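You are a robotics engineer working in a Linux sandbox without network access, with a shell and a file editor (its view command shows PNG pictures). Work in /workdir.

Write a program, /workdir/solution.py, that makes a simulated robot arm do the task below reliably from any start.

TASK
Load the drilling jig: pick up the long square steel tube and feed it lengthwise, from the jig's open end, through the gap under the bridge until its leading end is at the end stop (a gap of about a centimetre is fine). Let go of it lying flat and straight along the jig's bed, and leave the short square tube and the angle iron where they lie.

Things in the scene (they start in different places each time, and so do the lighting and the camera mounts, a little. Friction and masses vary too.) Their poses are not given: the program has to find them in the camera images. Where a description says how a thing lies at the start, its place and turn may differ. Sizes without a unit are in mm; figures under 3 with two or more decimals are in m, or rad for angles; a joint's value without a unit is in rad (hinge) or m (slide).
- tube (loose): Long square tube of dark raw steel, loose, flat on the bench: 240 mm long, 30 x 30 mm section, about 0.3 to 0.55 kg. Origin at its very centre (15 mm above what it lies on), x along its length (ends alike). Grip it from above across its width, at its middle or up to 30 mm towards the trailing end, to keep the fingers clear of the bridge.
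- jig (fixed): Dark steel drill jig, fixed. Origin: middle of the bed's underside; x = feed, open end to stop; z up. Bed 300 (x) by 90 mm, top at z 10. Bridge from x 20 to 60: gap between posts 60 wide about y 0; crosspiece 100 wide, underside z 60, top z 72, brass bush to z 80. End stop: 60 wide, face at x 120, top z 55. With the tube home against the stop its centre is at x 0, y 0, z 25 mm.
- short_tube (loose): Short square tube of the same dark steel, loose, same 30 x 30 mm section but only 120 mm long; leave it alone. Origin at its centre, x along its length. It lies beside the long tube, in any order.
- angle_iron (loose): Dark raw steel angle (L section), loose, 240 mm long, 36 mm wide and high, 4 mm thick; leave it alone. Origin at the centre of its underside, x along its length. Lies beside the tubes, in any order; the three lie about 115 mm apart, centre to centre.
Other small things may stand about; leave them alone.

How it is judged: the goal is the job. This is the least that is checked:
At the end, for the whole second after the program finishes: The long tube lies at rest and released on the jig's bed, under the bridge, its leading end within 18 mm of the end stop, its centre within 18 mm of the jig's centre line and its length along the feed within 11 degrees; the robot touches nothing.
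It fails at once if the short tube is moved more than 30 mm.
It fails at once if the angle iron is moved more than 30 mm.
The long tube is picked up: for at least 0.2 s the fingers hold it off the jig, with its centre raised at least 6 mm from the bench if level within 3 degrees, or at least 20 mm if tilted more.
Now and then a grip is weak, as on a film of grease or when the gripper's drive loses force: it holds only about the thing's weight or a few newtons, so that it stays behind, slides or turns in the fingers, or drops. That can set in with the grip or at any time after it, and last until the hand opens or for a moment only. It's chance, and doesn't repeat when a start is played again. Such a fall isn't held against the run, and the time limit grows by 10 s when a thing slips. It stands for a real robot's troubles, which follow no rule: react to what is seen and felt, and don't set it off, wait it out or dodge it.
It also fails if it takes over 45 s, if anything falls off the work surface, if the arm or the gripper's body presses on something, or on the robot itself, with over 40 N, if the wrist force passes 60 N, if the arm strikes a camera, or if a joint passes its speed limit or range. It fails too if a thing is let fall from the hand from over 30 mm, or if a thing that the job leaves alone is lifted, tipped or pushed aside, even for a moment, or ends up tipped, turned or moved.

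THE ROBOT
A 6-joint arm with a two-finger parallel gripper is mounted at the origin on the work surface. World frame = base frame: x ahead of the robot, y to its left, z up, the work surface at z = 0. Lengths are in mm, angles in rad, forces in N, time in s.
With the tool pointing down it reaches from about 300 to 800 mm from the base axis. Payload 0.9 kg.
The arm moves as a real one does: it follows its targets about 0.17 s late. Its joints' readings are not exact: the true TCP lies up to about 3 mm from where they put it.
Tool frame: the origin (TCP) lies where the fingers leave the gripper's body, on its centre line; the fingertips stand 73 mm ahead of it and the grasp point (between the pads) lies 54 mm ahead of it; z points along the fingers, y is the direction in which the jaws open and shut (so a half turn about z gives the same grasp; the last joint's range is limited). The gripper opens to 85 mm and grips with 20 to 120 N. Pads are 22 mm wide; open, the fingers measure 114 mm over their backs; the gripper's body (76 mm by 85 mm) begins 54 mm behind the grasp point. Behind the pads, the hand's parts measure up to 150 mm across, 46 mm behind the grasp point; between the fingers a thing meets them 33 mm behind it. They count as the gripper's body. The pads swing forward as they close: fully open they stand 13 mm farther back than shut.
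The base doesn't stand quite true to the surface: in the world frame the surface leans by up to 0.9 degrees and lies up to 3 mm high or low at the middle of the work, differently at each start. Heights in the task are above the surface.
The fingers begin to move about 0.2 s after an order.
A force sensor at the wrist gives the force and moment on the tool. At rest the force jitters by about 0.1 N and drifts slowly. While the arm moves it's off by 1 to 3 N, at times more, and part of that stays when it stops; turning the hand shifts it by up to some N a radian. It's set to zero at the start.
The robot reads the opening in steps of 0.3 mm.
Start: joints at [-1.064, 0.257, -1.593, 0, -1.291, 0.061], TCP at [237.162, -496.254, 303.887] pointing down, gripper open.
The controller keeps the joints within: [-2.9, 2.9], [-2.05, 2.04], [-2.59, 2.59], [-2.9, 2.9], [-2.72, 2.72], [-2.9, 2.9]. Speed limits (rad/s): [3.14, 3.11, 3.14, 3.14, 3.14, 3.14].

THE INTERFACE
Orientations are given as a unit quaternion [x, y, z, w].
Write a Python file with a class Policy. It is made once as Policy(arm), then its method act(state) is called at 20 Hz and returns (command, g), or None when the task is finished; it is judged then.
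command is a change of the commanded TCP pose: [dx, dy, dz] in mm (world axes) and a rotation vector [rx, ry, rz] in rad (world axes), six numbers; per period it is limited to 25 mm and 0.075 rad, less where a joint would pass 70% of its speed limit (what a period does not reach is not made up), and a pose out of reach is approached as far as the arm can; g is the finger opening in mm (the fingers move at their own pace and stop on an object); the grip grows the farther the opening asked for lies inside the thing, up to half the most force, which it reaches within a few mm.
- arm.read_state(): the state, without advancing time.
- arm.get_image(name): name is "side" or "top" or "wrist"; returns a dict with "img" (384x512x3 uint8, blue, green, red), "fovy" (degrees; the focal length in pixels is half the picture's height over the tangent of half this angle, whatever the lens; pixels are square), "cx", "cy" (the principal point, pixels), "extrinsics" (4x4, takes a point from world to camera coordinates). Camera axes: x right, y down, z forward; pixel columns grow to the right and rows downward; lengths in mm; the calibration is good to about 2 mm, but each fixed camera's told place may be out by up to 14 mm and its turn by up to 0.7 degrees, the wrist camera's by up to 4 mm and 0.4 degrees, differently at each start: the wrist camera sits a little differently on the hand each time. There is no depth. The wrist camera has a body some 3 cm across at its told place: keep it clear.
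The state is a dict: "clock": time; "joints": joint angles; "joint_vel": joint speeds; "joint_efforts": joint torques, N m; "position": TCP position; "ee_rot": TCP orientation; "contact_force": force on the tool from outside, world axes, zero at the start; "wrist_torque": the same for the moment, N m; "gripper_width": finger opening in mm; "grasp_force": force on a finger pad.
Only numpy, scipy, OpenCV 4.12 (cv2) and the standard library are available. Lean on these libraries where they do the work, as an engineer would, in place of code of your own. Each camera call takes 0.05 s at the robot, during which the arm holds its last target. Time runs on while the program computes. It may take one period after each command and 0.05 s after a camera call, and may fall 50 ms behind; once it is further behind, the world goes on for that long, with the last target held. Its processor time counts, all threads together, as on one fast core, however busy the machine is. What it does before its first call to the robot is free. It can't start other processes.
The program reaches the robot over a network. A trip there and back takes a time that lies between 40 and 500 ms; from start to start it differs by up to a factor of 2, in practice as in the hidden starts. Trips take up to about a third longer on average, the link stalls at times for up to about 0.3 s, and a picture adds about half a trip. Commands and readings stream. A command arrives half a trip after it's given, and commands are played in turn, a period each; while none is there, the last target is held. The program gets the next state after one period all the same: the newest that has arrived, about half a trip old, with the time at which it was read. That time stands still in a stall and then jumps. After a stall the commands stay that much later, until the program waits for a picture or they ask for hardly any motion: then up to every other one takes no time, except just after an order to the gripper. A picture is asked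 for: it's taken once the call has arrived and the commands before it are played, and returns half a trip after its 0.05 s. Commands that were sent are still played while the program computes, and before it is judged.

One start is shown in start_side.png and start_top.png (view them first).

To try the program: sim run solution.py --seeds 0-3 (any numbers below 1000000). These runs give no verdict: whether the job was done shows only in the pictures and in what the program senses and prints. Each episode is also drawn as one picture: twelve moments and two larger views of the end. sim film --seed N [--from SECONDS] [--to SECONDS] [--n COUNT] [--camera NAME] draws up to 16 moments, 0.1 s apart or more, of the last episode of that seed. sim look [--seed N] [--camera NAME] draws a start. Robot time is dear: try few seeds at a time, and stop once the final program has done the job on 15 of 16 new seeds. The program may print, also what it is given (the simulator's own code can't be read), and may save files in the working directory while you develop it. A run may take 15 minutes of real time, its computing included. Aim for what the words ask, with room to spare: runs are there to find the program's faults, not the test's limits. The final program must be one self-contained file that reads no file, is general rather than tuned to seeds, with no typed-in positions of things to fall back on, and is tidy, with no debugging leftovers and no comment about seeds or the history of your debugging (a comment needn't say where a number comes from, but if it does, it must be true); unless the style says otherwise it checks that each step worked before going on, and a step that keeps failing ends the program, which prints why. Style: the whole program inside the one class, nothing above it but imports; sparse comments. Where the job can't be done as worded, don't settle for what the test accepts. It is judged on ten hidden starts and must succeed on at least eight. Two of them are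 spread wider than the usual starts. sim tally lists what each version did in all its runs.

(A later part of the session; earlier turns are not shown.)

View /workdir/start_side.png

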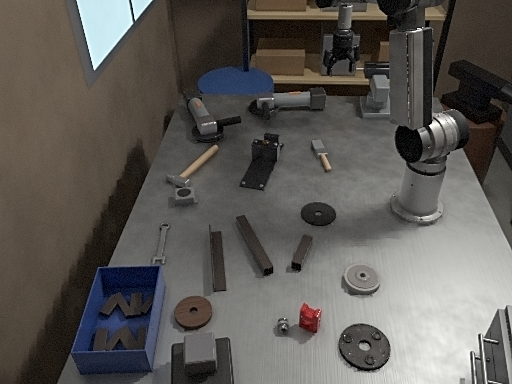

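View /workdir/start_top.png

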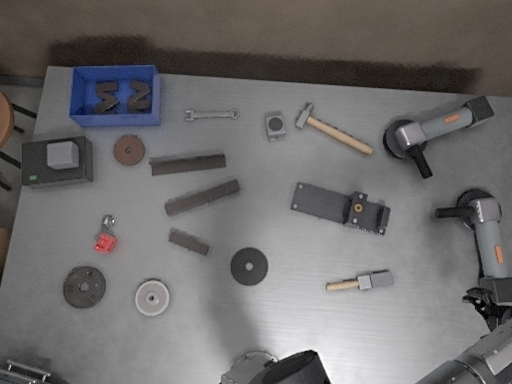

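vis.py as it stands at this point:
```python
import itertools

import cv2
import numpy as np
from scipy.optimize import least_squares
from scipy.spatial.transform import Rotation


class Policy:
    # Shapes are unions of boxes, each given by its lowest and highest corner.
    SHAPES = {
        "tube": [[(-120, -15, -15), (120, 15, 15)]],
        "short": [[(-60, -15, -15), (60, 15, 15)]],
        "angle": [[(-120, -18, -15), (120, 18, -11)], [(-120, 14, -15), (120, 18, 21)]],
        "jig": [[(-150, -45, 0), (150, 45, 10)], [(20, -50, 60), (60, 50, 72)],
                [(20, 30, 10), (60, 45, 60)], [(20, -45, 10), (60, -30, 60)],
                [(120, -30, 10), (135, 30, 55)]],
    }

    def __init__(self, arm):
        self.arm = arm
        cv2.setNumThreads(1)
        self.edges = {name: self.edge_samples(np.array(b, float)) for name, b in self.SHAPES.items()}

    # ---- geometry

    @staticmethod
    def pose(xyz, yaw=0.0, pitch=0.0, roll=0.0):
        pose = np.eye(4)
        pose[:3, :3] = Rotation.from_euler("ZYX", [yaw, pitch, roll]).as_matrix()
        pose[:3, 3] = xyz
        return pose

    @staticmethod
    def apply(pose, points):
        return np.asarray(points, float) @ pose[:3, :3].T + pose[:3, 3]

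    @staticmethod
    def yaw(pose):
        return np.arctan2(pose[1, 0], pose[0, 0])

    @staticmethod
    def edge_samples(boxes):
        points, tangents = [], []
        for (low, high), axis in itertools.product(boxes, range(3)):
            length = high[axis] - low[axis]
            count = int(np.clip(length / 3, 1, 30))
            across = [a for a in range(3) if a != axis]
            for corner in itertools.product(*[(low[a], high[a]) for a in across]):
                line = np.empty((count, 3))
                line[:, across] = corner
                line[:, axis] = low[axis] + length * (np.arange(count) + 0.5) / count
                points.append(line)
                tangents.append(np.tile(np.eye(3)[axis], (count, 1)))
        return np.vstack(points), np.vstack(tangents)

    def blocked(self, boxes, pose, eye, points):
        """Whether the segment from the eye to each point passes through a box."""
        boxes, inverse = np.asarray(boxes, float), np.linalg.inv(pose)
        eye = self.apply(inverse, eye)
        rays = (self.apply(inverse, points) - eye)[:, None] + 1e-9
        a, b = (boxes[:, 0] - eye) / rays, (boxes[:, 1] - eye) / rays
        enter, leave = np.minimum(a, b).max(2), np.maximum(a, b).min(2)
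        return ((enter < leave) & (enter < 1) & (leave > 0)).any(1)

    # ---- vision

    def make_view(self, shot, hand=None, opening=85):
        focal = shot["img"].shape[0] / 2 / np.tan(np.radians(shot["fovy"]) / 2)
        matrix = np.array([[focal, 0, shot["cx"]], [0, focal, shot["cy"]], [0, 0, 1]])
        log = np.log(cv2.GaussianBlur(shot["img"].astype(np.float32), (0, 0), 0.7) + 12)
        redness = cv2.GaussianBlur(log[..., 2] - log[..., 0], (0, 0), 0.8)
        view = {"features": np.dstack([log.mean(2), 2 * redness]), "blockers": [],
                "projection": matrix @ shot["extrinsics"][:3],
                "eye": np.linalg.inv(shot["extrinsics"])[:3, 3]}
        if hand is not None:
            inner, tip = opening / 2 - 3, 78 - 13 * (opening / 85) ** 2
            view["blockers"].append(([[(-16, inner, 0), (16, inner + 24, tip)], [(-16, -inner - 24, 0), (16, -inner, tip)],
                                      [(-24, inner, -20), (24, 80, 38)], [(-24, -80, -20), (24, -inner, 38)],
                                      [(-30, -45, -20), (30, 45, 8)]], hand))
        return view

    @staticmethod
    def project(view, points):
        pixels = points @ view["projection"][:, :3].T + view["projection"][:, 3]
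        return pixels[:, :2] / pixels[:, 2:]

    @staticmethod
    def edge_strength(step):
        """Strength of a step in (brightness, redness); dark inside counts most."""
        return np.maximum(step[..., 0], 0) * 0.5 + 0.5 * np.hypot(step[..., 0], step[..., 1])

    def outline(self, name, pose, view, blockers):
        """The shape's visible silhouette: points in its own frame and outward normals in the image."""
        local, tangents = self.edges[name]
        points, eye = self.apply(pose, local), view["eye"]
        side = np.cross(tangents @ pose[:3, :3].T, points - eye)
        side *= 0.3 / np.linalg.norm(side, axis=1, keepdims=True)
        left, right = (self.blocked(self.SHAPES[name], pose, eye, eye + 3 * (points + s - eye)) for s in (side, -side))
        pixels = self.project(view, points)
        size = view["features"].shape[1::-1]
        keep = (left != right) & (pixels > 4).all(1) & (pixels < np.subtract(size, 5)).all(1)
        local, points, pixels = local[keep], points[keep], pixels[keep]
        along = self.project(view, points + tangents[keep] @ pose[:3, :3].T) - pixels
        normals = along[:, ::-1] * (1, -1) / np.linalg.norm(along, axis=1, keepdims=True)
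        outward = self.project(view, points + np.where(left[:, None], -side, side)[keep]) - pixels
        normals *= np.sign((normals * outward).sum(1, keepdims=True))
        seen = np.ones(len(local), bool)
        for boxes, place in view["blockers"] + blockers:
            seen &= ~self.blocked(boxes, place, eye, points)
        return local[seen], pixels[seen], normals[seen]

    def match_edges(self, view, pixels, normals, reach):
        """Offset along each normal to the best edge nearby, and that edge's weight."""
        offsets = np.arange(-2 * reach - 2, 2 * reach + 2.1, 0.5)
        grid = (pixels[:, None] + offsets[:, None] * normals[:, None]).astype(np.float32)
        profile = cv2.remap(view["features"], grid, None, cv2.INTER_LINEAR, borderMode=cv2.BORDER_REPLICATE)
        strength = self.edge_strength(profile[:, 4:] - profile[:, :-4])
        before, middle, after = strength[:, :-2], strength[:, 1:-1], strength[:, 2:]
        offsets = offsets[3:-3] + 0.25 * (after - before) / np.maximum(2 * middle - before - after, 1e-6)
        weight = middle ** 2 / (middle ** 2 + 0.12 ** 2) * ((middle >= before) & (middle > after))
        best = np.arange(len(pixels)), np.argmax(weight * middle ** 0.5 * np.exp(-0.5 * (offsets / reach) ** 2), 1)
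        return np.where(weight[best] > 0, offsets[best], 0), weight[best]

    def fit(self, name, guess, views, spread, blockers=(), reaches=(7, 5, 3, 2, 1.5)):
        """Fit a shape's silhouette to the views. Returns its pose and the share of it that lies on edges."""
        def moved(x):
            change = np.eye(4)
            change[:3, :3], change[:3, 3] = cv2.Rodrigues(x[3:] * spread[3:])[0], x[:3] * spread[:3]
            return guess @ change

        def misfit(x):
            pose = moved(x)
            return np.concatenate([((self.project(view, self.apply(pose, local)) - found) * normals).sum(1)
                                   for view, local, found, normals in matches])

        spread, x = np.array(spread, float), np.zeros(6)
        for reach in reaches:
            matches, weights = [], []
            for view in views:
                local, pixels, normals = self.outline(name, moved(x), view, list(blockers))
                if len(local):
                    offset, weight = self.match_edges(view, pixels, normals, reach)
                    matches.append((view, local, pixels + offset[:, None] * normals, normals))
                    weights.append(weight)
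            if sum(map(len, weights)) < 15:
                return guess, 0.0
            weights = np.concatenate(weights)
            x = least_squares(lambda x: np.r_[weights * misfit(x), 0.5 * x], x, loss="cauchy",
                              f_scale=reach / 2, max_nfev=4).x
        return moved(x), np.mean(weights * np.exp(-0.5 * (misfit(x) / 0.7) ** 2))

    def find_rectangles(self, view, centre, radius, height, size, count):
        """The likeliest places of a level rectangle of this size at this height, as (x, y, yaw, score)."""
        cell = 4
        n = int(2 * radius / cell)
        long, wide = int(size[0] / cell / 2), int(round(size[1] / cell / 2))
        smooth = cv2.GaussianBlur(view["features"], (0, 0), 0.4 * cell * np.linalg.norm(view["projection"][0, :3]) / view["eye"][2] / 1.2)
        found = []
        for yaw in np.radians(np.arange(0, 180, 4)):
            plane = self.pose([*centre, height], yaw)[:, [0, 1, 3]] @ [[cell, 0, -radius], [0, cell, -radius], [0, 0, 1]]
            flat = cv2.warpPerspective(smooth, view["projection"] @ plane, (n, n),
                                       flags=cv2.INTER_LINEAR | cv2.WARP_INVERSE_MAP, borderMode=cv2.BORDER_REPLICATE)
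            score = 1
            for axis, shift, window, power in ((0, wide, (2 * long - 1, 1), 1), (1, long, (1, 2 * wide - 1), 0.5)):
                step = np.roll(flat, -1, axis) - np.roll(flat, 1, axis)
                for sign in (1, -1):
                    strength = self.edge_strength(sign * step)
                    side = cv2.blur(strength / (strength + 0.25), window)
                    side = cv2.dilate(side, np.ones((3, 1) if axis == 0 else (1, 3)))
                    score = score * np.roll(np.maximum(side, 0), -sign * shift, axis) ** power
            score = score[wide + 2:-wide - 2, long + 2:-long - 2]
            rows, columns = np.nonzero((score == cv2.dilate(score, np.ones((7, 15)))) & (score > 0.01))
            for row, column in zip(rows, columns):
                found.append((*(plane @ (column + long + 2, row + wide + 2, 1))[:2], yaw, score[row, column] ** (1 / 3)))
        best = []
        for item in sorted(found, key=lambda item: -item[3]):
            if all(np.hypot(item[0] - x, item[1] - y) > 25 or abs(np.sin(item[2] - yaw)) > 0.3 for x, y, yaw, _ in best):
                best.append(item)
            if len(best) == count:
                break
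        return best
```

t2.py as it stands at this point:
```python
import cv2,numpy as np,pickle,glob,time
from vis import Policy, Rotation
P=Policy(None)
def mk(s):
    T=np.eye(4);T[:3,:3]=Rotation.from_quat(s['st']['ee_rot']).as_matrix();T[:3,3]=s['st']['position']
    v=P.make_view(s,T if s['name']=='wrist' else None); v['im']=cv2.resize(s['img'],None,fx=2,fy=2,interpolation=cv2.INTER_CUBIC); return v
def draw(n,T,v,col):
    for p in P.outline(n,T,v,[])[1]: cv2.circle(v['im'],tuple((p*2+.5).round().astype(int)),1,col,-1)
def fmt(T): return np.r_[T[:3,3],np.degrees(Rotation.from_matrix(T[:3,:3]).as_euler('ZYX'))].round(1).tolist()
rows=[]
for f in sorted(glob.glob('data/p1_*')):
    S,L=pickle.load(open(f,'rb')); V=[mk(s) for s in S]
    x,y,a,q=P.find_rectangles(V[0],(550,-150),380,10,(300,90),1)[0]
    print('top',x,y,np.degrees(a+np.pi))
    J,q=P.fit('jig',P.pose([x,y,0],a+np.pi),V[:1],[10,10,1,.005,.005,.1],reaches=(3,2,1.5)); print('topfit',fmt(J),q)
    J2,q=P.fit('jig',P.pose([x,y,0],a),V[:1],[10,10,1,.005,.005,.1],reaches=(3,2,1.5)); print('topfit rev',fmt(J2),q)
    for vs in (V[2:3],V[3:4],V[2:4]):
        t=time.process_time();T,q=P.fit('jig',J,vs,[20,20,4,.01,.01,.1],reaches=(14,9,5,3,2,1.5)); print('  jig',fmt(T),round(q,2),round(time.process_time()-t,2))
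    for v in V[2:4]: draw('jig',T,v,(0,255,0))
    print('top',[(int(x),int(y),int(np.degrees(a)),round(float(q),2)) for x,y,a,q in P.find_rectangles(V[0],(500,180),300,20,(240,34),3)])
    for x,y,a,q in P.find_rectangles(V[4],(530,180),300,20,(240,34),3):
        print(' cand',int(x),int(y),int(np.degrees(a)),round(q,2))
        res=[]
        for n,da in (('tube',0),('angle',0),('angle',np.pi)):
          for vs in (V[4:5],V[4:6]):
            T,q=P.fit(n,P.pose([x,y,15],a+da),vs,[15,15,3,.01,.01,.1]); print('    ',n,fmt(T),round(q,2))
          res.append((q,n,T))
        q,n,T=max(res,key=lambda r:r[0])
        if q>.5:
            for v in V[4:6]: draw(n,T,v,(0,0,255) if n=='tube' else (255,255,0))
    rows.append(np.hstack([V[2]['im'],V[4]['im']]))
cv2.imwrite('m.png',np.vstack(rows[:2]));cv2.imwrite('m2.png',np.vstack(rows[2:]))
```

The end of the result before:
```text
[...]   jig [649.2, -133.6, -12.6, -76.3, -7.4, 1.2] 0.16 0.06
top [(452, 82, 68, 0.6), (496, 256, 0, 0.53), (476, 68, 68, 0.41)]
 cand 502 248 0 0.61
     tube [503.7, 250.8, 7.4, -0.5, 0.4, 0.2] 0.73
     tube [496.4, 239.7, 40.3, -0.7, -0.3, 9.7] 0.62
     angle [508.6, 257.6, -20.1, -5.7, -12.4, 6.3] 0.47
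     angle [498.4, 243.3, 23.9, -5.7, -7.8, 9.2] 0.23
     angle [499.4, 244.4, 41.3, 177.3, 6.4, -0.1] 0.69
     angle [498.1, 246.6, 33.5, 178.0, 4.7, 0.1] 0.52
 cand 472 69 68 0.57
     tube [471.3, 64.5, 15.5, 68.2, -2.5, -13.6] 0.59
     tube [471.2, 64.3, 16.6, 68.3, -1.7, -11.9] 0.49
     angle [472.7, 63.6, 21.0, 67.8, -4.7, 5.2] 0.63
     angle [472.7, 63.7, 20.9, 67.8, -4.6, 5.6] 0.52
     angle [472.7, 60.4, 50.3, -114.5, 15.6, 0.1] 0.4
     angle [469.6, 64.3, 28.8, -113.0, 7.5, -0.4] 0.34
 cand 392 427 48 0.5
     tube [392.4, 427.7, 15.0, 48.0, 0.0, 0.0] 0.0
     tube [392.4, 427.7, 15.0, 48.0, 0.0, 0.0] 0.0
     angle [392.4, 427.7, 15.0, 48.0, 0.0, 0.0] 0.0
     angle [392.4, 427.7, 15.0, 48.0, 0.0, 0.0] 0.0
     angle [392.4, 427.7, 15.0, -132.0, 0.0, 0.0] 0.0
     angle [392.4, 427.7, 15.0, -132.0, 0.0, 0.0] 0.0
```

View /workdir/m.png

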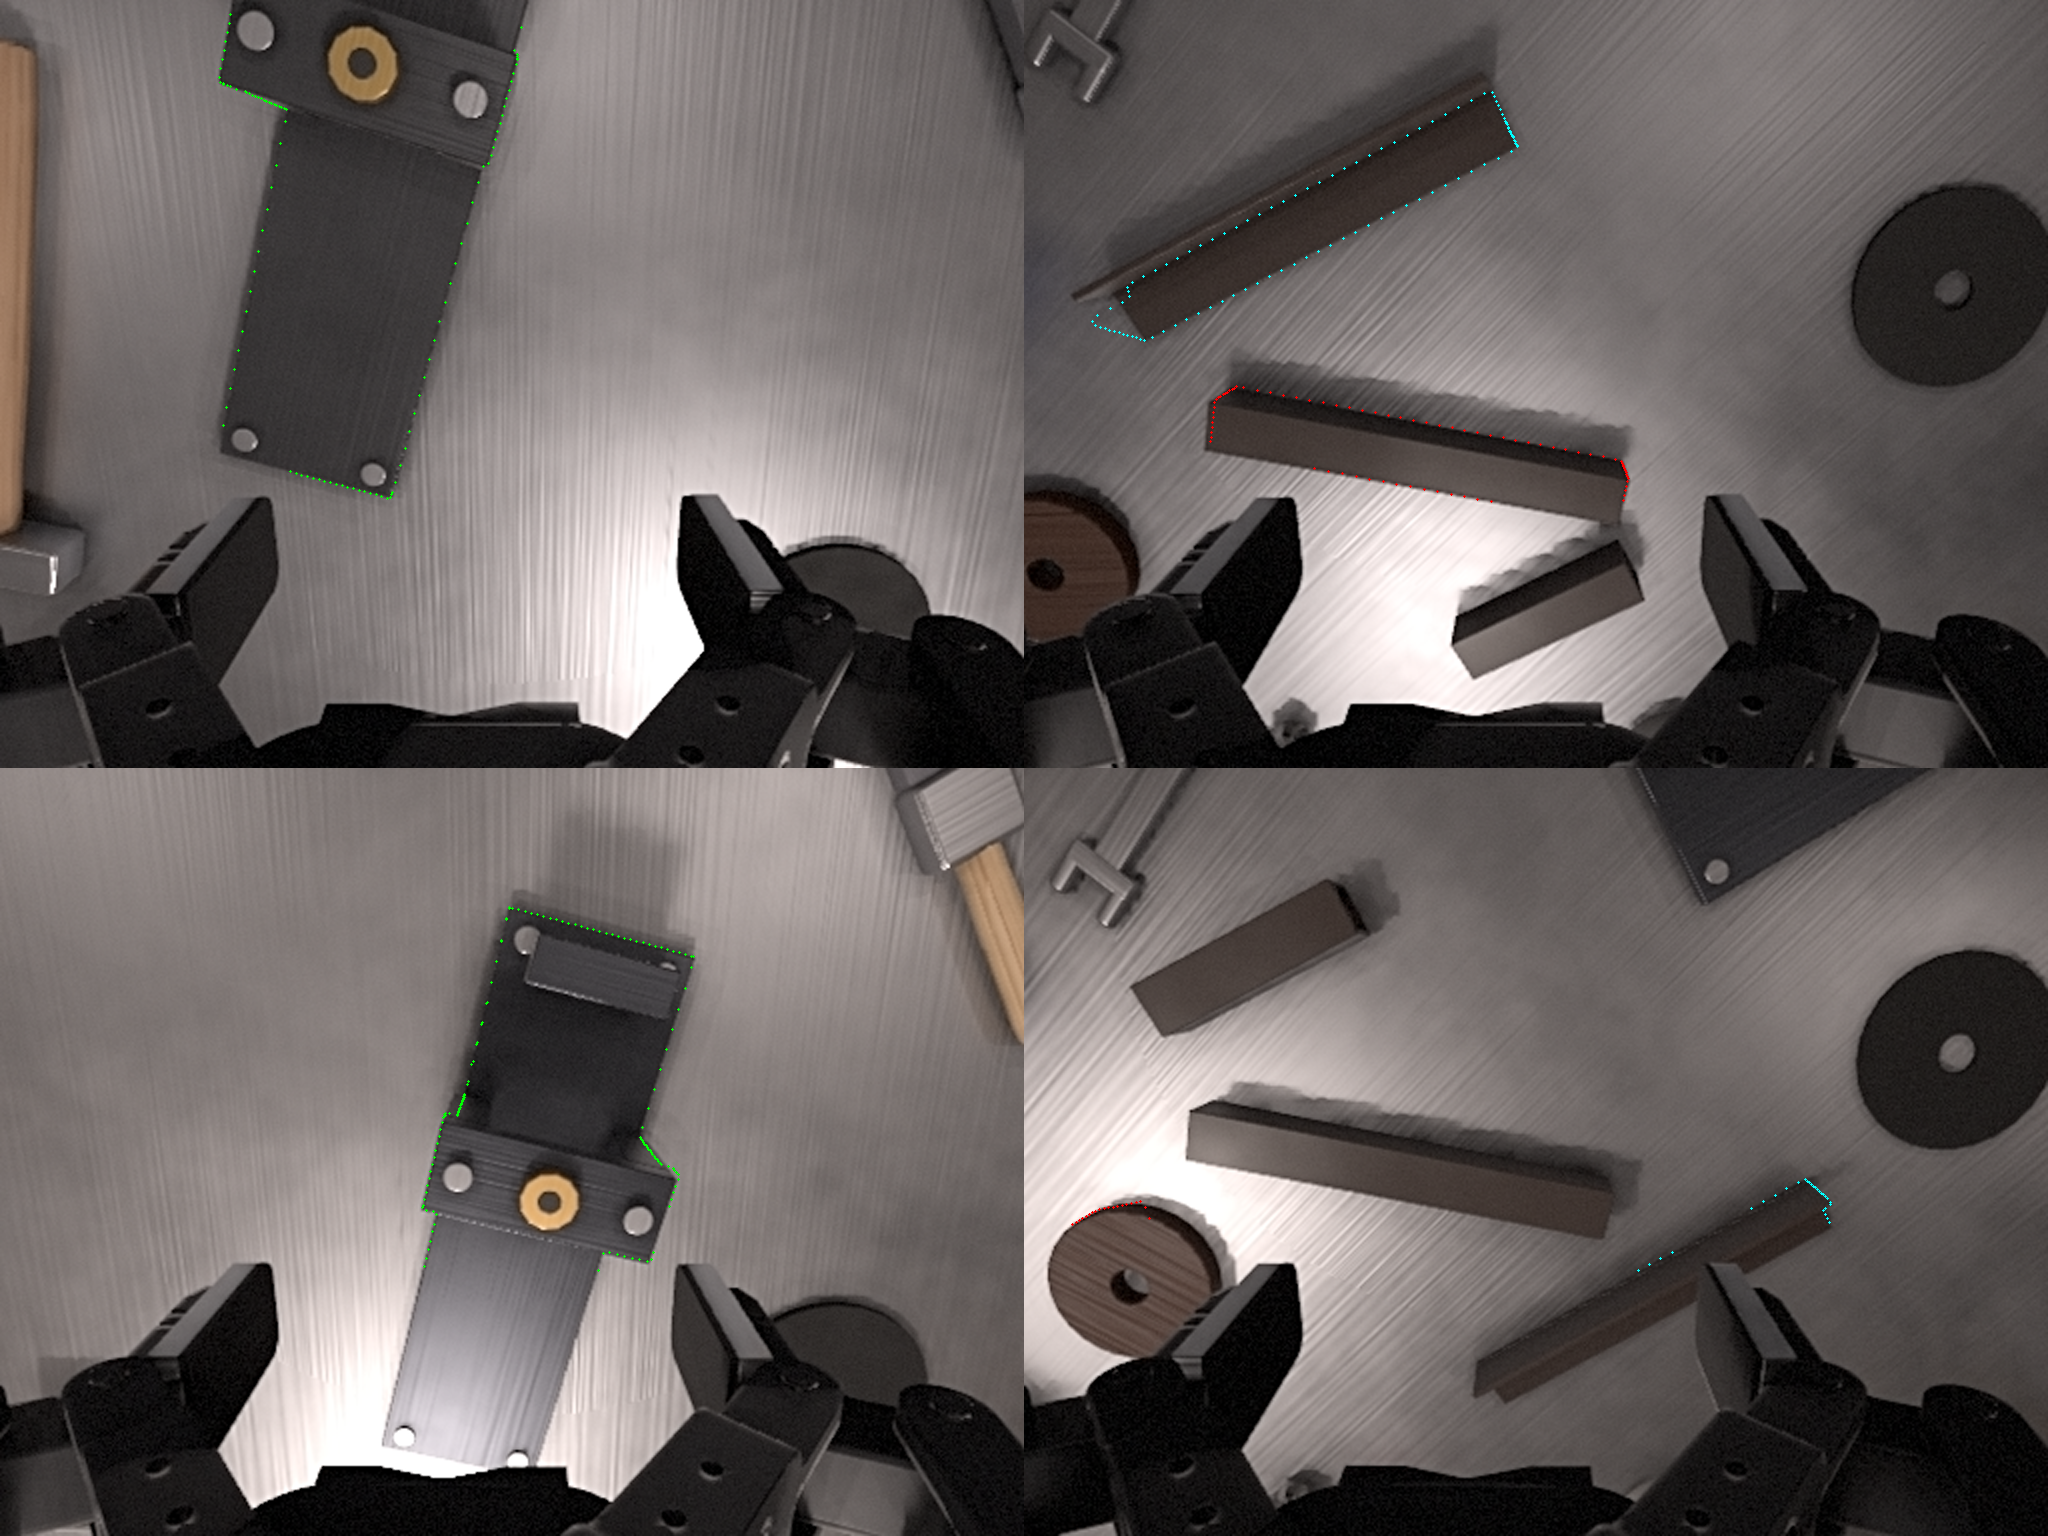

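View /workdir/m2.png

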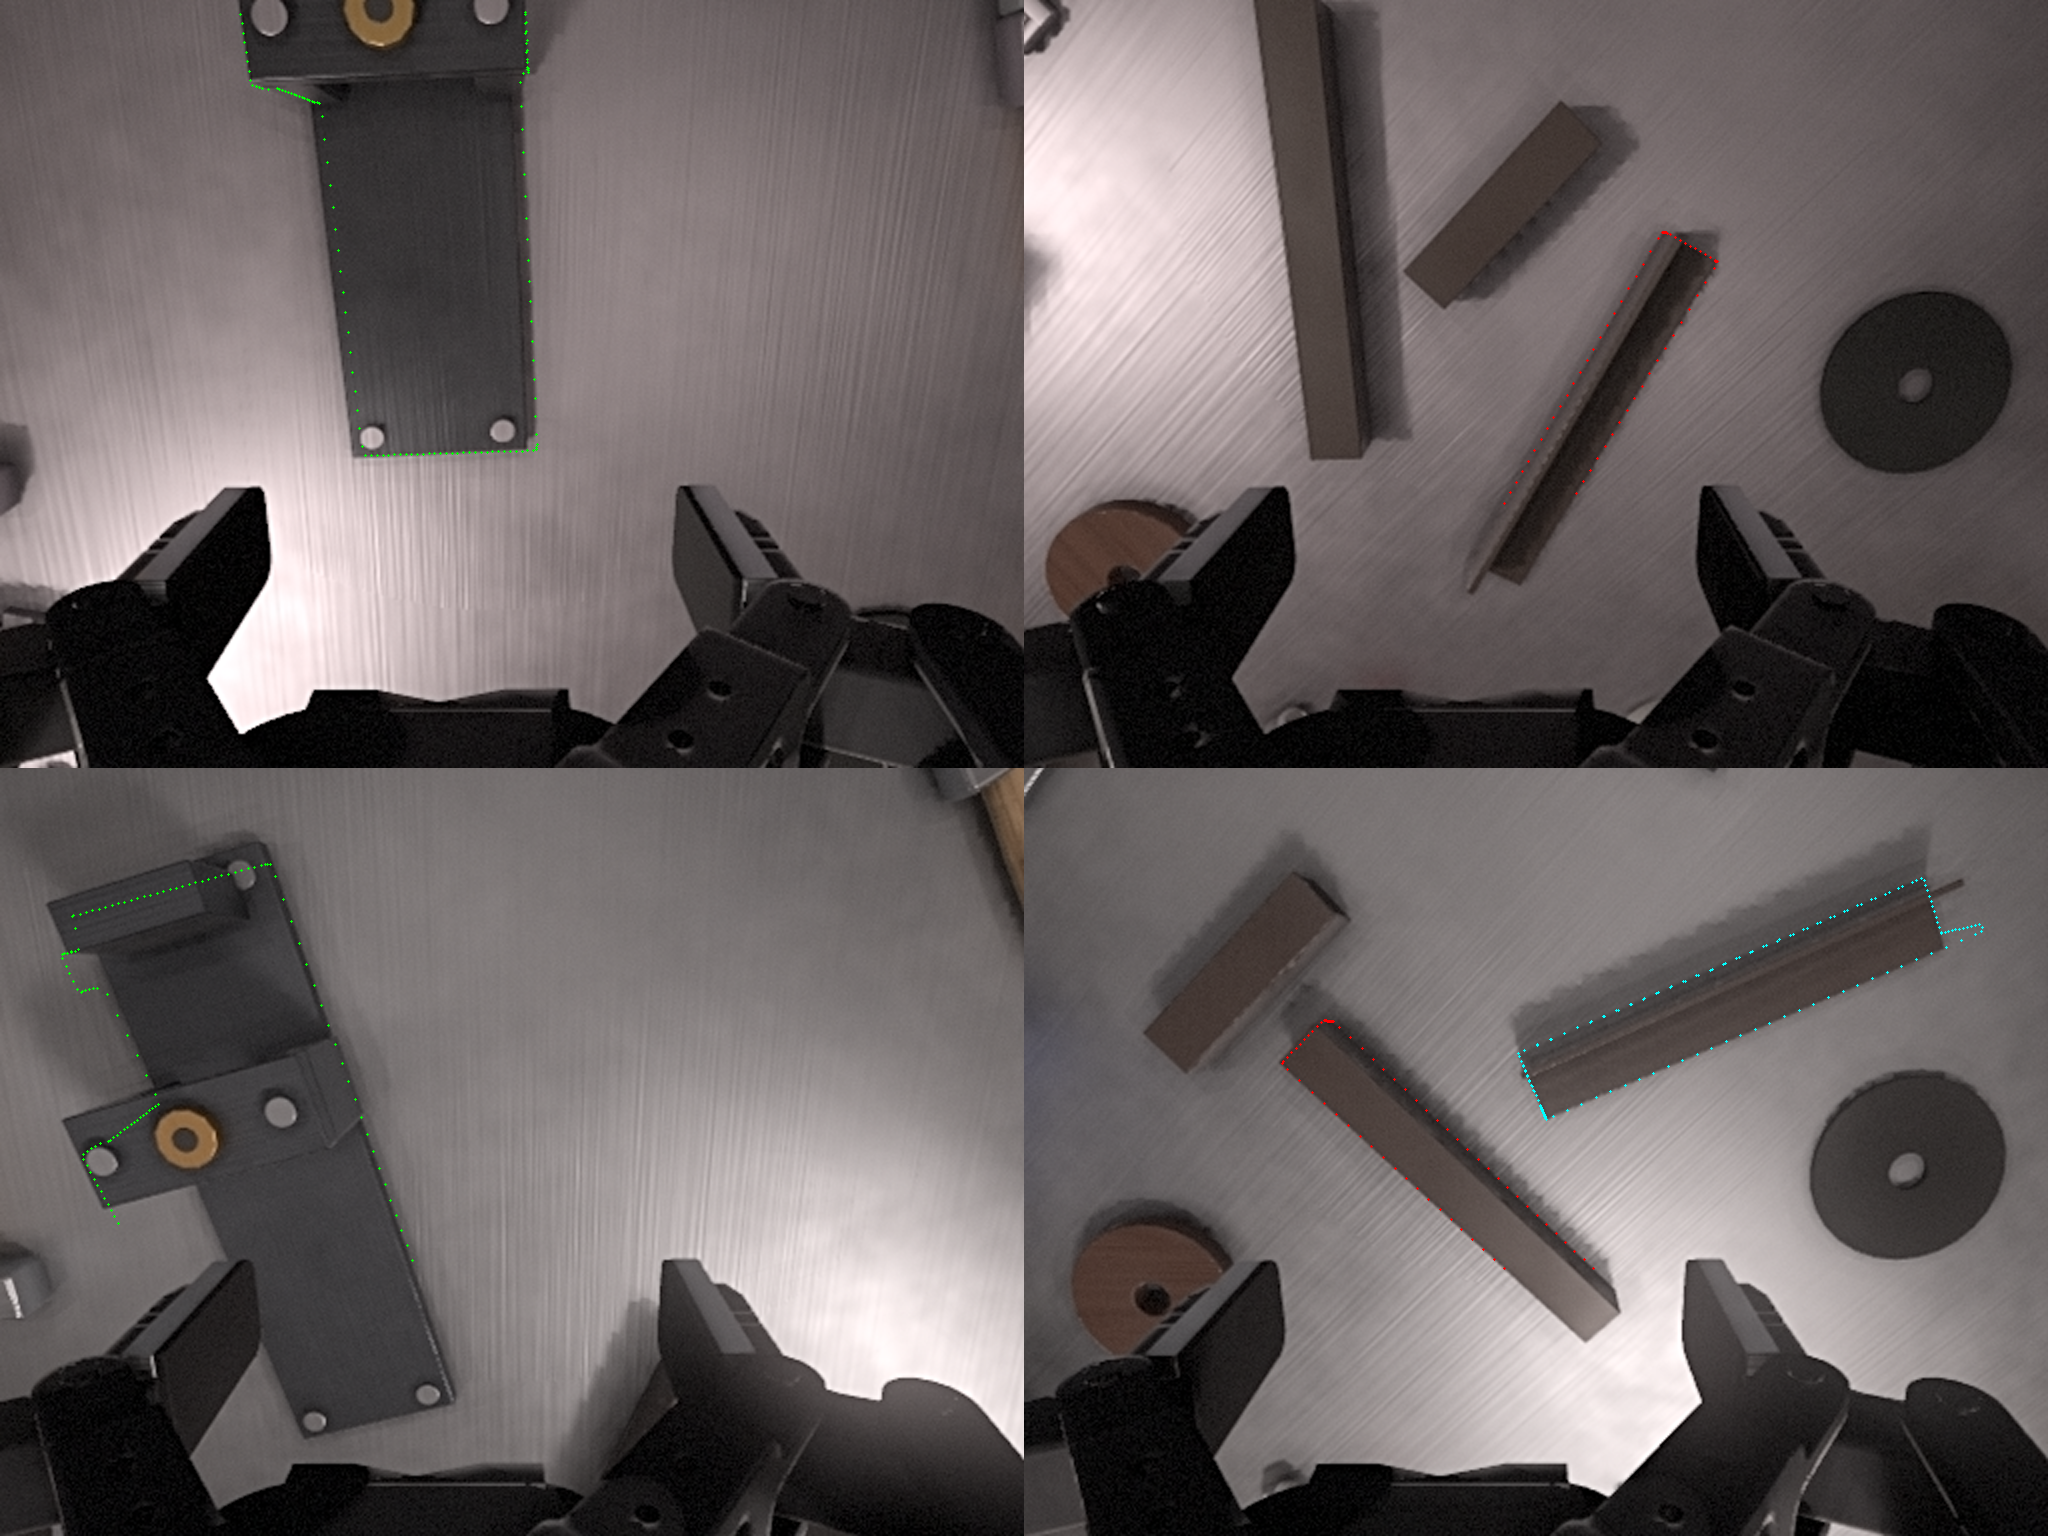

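```bash
cd /workdir; python3 - <<'E'
import re
s=open('vis.py').read()
a=s.index('    def match_edges'); b=s.index('    def find_rectangles')
s=s[:a]+'''    def edge_profiles(self, view, pixels, normals, reach):
        """Edge strength along each normal, in half pixels from -reach to reach."""
        offsets = np.arange(-2 * reach - 2, 2 * reach + 3) / 2
        grid = (pixels[:, None] + offsets[:, None] * normals[:, None]).astype(np.float32)
        profile = cv2.remap(view["features"], grid, None, cv2.INTER_LINEAR, borderMode=cv2.BORDER_REPLICATE)
        return self.edge_strength(profile[:, 4:] - profile[:, :-4])

    def fit(self, name, guess, views, spread, blockers=()):
        """Fit a shape's silhouette to the views; spread is the guess's uncertainty in the shape's own axes.

        Returns the pose and the share of the silhouette that lies on edges in the pictures.
        """
        def moved(x):
            change = np.eye(4)
            change[:3, :3], change[:3, 3] = cv2.Rodrigues(x[3:] * spread[3:])[0], x[:3] * spread[:3]
            return guess @ change

        spread, x, reach = np.array(spread, float), np.zeros(6), 40
        random = np.random.default_rng(0)
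        for scatter in (1, 0.5, 0.2, 0, 0):
            profiles, slopes = [], []
            pose, nudged = moved(x), [moved(x + 0.01 * step) for step in np.eye(6)]
            for view in views:
                local, pixels, normals = self.outline(name, pose, view, list(blockers))
                if len(local):
                    profiles.append(self.edge_profiles(view, pixels, normals, reach))
                    slopes.append(np.column_stack([((self.project(view, self.apply(p, local)) - pixels) * normals).sum(1)
                                                   for p in nudged]) / 0.01)
            if sum(map(len, slopes)) < 15:
                return guess, 0.0
            profiles, slopes = np.vstack(profiles), np.vstack(slopes)
            rows = np.arange(len(slopes))
            if scatter:
                # Sampled search on the linearised problem, with edges widened to match the sampling.
                gain = cv2.GaussianBlur(profiles / (profiles + 0.3), (0, 1), 1 + 3 * scatter)
                gain[:, [0, -1]] = 0
                steps = np.zeros((1, 6))
                for shrink in (1, 0.4, 0.15):
                    steps = np.repeat(steps, 1200 // len(steps), 0) + random.normal(0, scatter * shrink, (1200, 6))
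                    cells = np.clip((2 * (steps @ slopes.T + reach) + 0.5).astype(int), 0, 4 * reach)
                    score = gain[rows, cells].mean(1) - 0.004 * ((x + steps) ** 2).sum(1)
                    steps = steps[np.argsort(-score)[:30]]
                x = x + steps[0]
            else:
                near = profiles[:, 2 * reach - 5:2 * reach + 6]
                peak = np.argmax(near[:, 1:-1], 1) + 1
                before, middle, after = (near[rows, peak + k] for k in (-1, 0, 1))
                weights = middle ** 2 / (middle ** 2 + 0.12 ** 2) * ((middle >= before) & (middle > after))
                offsets = (peak - 5 + np.clip(0.5 * (after - before) / (2 * middle - before - after + 1e-6), -1, 1)) / 2
                step = np.zeros(6)
                for _ in range(4):
                    trust = 0.5 * weights / np.hypot(1, (slopes @ step - offsets) / 0.7)
                    step = np.linalg.lstsq(np.vstack([trust[:, None] * slopes, np.eye(6)]),
                                           np.r_[trust * offsets, -x], rcond=None)[0]
                x = x + step
        return moved(x), np.mean(weights * np.exp(-0.5 * ((slopes @ step - offsets) / 0.7) ** 2))

'''+s[b:]
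s=s.replace('cv2.GaussianBlur(profiles / (profiles + 0.3), (0, 1), 1 + 3 * scatter)','gaussian_filter1d(profiles / (profiles + 0.3), 1 + 3 * scatter)').replace('from scipy.optimize import least_squares','from scipy.ndimage import gaussian_filter1d')
s=s.replace('inner, tip = opening / 2 - 3, 78 - 13','inner, tip = opening / 2 - 2, 75 - 13').replace('(-16, inner, 0), (16, inner + 24, tip)], [(-16, -inner - 24, 0), (16, -inner, tip)','(-13, inner, 0), (13, inner + 18, tip)], [(-13, -inner - 18, 0), (13, -inner, tip)').replace('(24, 80, 38)','(22, 80, 25)').replace('(24, -inner, 38)','(22, -inner, 25)')
open('vis.py','w').write(s)
t=open('t2.py').read()
t=re.sub(r',reaches=\([^)]*\)','',t).replace('[20,20,4,.01,.01,.1]','[12,12,3,.008,.008,.03]').replace('[15,15,3,.01,.01,.1]','[8,8,3,.01,.01,.05]').replace('[10,10,1,.005,.005,.1]','[6,6,2,.005,.005,.04]')
open('t2.py','w').write(t)
E
python3 t2.py
cat > t3.py <<'E'
import cv2,numpy as np,pickle,glob
from vis import Policy, Rotation
P=Policy(None); out=[]
for f in sorted(glob.glob('data/p1_*')):
    S,L=pickle.load(open(f,'rb')); s=S[3]
    T=np.eye(4);T[:3,:3]=Rotation.from_quat(s['st']['ee_rot']).as_matrix();T[:3,3]=s['st']['position']
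    v=P.make_view(s,T); k=4
    im=cv2.resize((255*(s['img']/255.)**.6).astype(np.uint8),None,fx=k,fy=k,interpolation=cv2.INTER_CUBIC)
    P.SHAPES['f']=[[(-11,42.7,23),(11,50,60)],[(-11,-50,23),(11,-42.7,60)]]
    pts=P.edge_samples(np.array(P.SHAPES['f'],float))[0]
    for p in P.project(v,P.apply(T,pts)): cv2.circle(im,tuple((p*k+(k-1)/2).round().astype(int)),1,(0,255,0),-1)
    g=np.stack(np.meshgrid(np.arange(0,512,4),np.arange(0,384,4)),-1).reshape(-1,2)
    d=np.c_[g,np.ones(len(g))]@np.linalg.inv(v['projection'][:,:3]).T
    for p in g[P.blocked(*v['blockers'][0],v['eye'],v['eye']+300*d)]: cv2.circle(im,tuple(p*k),1,(0,0,255),-1)
    out.append(im[225*k:340*k,40*k:440*k])
cv2.imwrite('m3.png',np.vstack(out))
E
python3 t3.py
```

View /workdir/m3.png

```text
top 596.322867710936 -253.37403894128897 252.0
topfit [600.5, -252.2, 0.7, -107.3, -0.0, 0.0] 0.7765104993123201
topfit rev [600.6, -252.2, 0.7, 72.6, 0.0, 0.0] 0.6034699770628581
  jig [595.2, -251.9, 3.1, -106.8, 0.2, 0.0] 0.6 0.13
  jig [596.1, -250.4, 1.2, -106.8, 0.0, 0.0] 0.79 0.08
  jig [595.5, -250.9, 0.7, -107.0, 0.5, 0.0] 0.52 0.18
top [(651, 219, 72, 0.59), (514, 278, 32, 0.53), (407, 355, 76, 0.4)]
 cand 504 281 32 0.7
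     tube [503.0, 281.5, 17.3, 33.4, -0.1, 0.1] 0.79
     tube [501.7, 281.7, 13.6, 33.2, -0.0, 0.1] 0.69
     angle [495.4, 281.2, 15.9, 33.4, 0.0, 0.0] 0.49
     angle [495.5, 280.6, 15.1, 33.3, -0.0, -0.0] 0.36
     angle [501.1, 284.3, 17.0, -146.6, 0.1, -0.0] 0.62
     angle [500.2, 284.4, 13.9, -146.7, 0.0, -0.0] 0.5
 cand 640 223 72 0.65
     tube [638.1, 225.7, 13.6, 70.9, -0.0, -0.3] 0.46
     tube [638.3, 225.9, 11.3, 71.0, -0.1, -0.4] 0.53
     angle [641.9, 224.6, 15.0, 71.1, 0.0, -0.0] 0.63
     angle [641.3, 224.7, 15.9, 71.0, 0.0, -0.1] 0.54
     angle [641.8, 224.2, 15.4, -108.9, 0.0, -0.1] 0.57
     angle [640.3, 221.6, 17.0, -109.0, -0.0, -0.2] 0.52
 cand 516 259 36 0.59
     tube [503.2, 281.3, 17.7, 33.5, -0.0, 0.1] 0.8
     tube [501.8, 281.5, 13.8, 33.3, 0.0, 0.1] 0.68
     angle [524.0, 254.6, 14.0, 33.6, 0.0, 0.0] 0.34
     angle [517.2, 249.8, 13.4, 33.6, 0.1, 0.0] 0.24
     angle [515.1, 264.0, 15.3, -146.4, -0.0, 0.0] 0.27
     angle [512.6, 263.9, 13.1, -146.4, -0.1, 0.1] 0.28
top 538.3355861336695 -114.11209884717476 256.0
topfit [539.2, -114.9, 0.3, -104.2, 0.0, 0.0] 0.7032990306887528
topfit rev [539.6, -114.5, 0.4, 75.9, 0.0, 0.0] 0.5506908647153341
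  jig [527.5, -114.5, -5.5, -104.3, 0.2, 0.2] 0.59 0.11
  jig [527.1, -113.8, -3.4, -104.3, 0.1, -0.1] 0.56 0.1
  jig [527.2, -114.1, -4.4, -104.2, 0.4, 0.2] 0.53 0.2
top [(374, 223, 76, 0.69), (547, 261, 32, 0.59), (367, 166, 80, 0.41)]
 cand 531 260 32 0.64
     tube [532.4, 263.8, 13.8, 33.5, 0.0, 0.1] 0.69
     tube [531.7, 263.2, 11.7, 33.2, 0.1, -0.0] 0.49
     angle [535.1, 257.7, 15.1, 33.3, -0.0, -0.0] 0.33
     angle [535.0, 256.5, 13.9, 32.8, 0.0, -0.1] 0.2
     angle [527.2, 264.8, 17.5, -147.7, -0.0, -0.1] 0.36
     angle [527.2, 264.7, 17.0, -148.2, -0.0, -0.1] 0.29
 cand 374 218 76 0.57
     tube [369.4, 222.7, 15.4, 76.1, -0.0, -0.0] 0.45
     tube [369.4, 222.7, 15.4, 76.1, -0.0, -0.0] 0.45
     angle [366.4, 221.7, 15.6, 76.0, -0.0, 0.0] 0.3
     angle [366.4, 221.7, 15.6, 76.0, -0.0, 0.0] 0.3
     angle [366.0, 223.4, 15.5, -103.5, -0.0, 0.0] 0.65
     angle [366.0, 223.4, 15.5, -103.5, -0.0, 0.0] 0.65
 cand 530 437 156 0.45
     tube [527.8, 442.4, 15.4, 156.7, -0.0, 0.0] 0.3
     tube [527.8, 442.4, 15.4, 156.7, -0.0, 0.0] 0.3
     angle [525.6, 448.4, 15.9, 157.0, 0.0, -0.0] 0.15
     angle [525.6, 448.4, 15.9, 157.0, 0.0, -0.0] 0.15
     angle [528.9, 447.8, 15.9, -22.5, -0.1, 0.0] 0.47
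     angle [528.9, 447.8, 15.9, -22.5, -0.1, 0.0] 0.47
top 574.175756144682 -269.22890930824144 272.0
topfit [576.2, -276.6, 0.4, -86.8, -0.0, 0.0] 0.6702653614460009
topfit rev [575.9, -276.9, 0.4, 93.1, 0.0, -0.0] 0.4883562979232553
  jig [571.6, -270.3, 3.2, -87.5, 0.1, 0.1] 0.47 0.13
  jig [574.5, -267.4, 0.4, -88.1, -0.0, 0.0] 0.71 0.1
  jig [575.7, -267.5, -2.1, -87.8, -0.1, 0.2] 0.52 0.22
top [(443, 186, 108, 0.73), (620, 218, 136, 0.66), (559, 190, 96, 0.46)]
 cand 445 194 108 0.68
     tube [448.8, 202.7, 14.4, 106.3, 0.0, 0.1] 0.55
     tube [447.6, 202.0, 16.3, 106.6, 0.1, 0.1] 0.41
     angle [432.8, 197.3, 15.3, 106.5, 0.0, 0.0] 0.42
     angle [444.0, 200.6, 16.0, 106.6, 0.1, -0.0] 0.4
     angle [432.5, 197.9, 15.3, -73.5, -0.1, -0.0] 0.62
     angle [444.6, 200.9, 17.1, -73.4, -0.0, 0.1] 0.56
 cand 608 209 136 0.57
     tube [613.3, 201.2, 14.3, 136.2, 0.0, -0.0] 0.41
     tube [613.3, 200.2, 15.2, 136.6, 0.0, -0.0] 0.23
     angle [613.8, 215.0, 15.2, 136.1, -0.0, -0.0] 0.28
     angle [613.5, 214.3, 16.0, 136.3, -0.0, 0.0] 0.22
     angle [623.1, 223.5, 16.1, -43.7, 0.0, -0.0] 0.41
     angle [622.7, 223.1, 16.6, -43.4, 0.0, -0.0] 0.29
 cand 560 199 96 0.45
     tube [566.1, 205.2, 14.4, 92.4, 0.0, 0.0] 0.18
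     tube [566.9, 205.5, 15.3, 90.5, 0.0, 0.2] 0.24
     angle [566.8, 202.7, 14.7, 90.8, -0.0, 0.0] 0.3
     angle [564.5, 196.8, 15.4, 92.5, 0.0, 0.0] 0.11
     angle [557.3, 201.6, 15.1, -84.2, 0.0, -0.0] 0.14
     angle [563.7, 197.2, 16.1, -89.5, -0.0, -0.2] 0.21
top 629.5694658423863 -121.9161949594199 284.0
topfit [631.1, -123.2, 0.0, -74.6, -0.0, 0.0] 0.6675597074917001
topfit rev [631.0, -123.8, 0.1, 105.2, 0.0, -0.0] 0.512074048795656
  jig [647.8, -142.6, -1.6, -74.5, -0.1, 0.1] 0.58 0.16
  jig [648.4, -140.6, -3.2, -74.7, -0.1, 0.1] 0.62 0.15
  jig [647.9, -142.0, -1.3, -74.7, 0.2, 0.2] 0.57 0.29
top [(452, 82, 68, 0.6), (496, 256, 0, 0.53), (476, 68, 68, 0.41)]
 cand 502 248 0 0.61
     tube [502.4, 248.6, 14.3, -0.8, 0.0, 0.1] 0.65
     tube [499.0, 247.5, 14.9, -0.9, 0.0, 0.1] 0.43
     angle [502.2, 242.5, 14.8, -0.6, -0.0, -0.0] 0.46
     angle [501.9, 241.9, 14.9, -0.8, -0.0, 0.0] 0.38
     angle [503.3, 252.5, 16.2, -179.8, 0.0, -0.1] 0.37
     angle [501.7, 251.1, 17.7, 179.5, 0.0, -0.1] 0.4
 cand 472 69 68 0.57
     tube [469.1, 65.7, 14.9, 68.4, -0.1, -0.0] 0.41
     tube [469.1, 65.2, 15.3, 68.5, -0.1, -0.1] 0.4
     angle [473.1, 65.6, 13.2, 68.8, -0.1, 0.1] 0.42
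     angle [472.8, 64.6, 12.6, 68.5, -0.2, 0.1] 0.31
     angle [466.7, 68.2, 13.4, -111.3, 0.1, 0.0] 0.47
     angle [467.0, 68.1, 13.3, -111.3, 0.1, 0.0] 0.3
 cand 392 427 48 0.5
     tube [392.4, 427.7, 15.0, 48.0, 0.0, 0.0] 0.0
     tube [392.4, 427.7, 15.0, 48.0, 0.0, 0.0] 0.0
     angle [392.4, 427.7, 15.0, 48.0, 0.0, 0.0] 0.0
     angle [392.4, 427.7, 15.0, 48.0, 0.0, 0.0] 0.0
     angle [392.4, 427.7, 15.0, -132.0, 0.0, 0.0] 0.0
     angle [392.4, 427.7, 15.0, -132.0, 0.0, 0.0] 0.0
```

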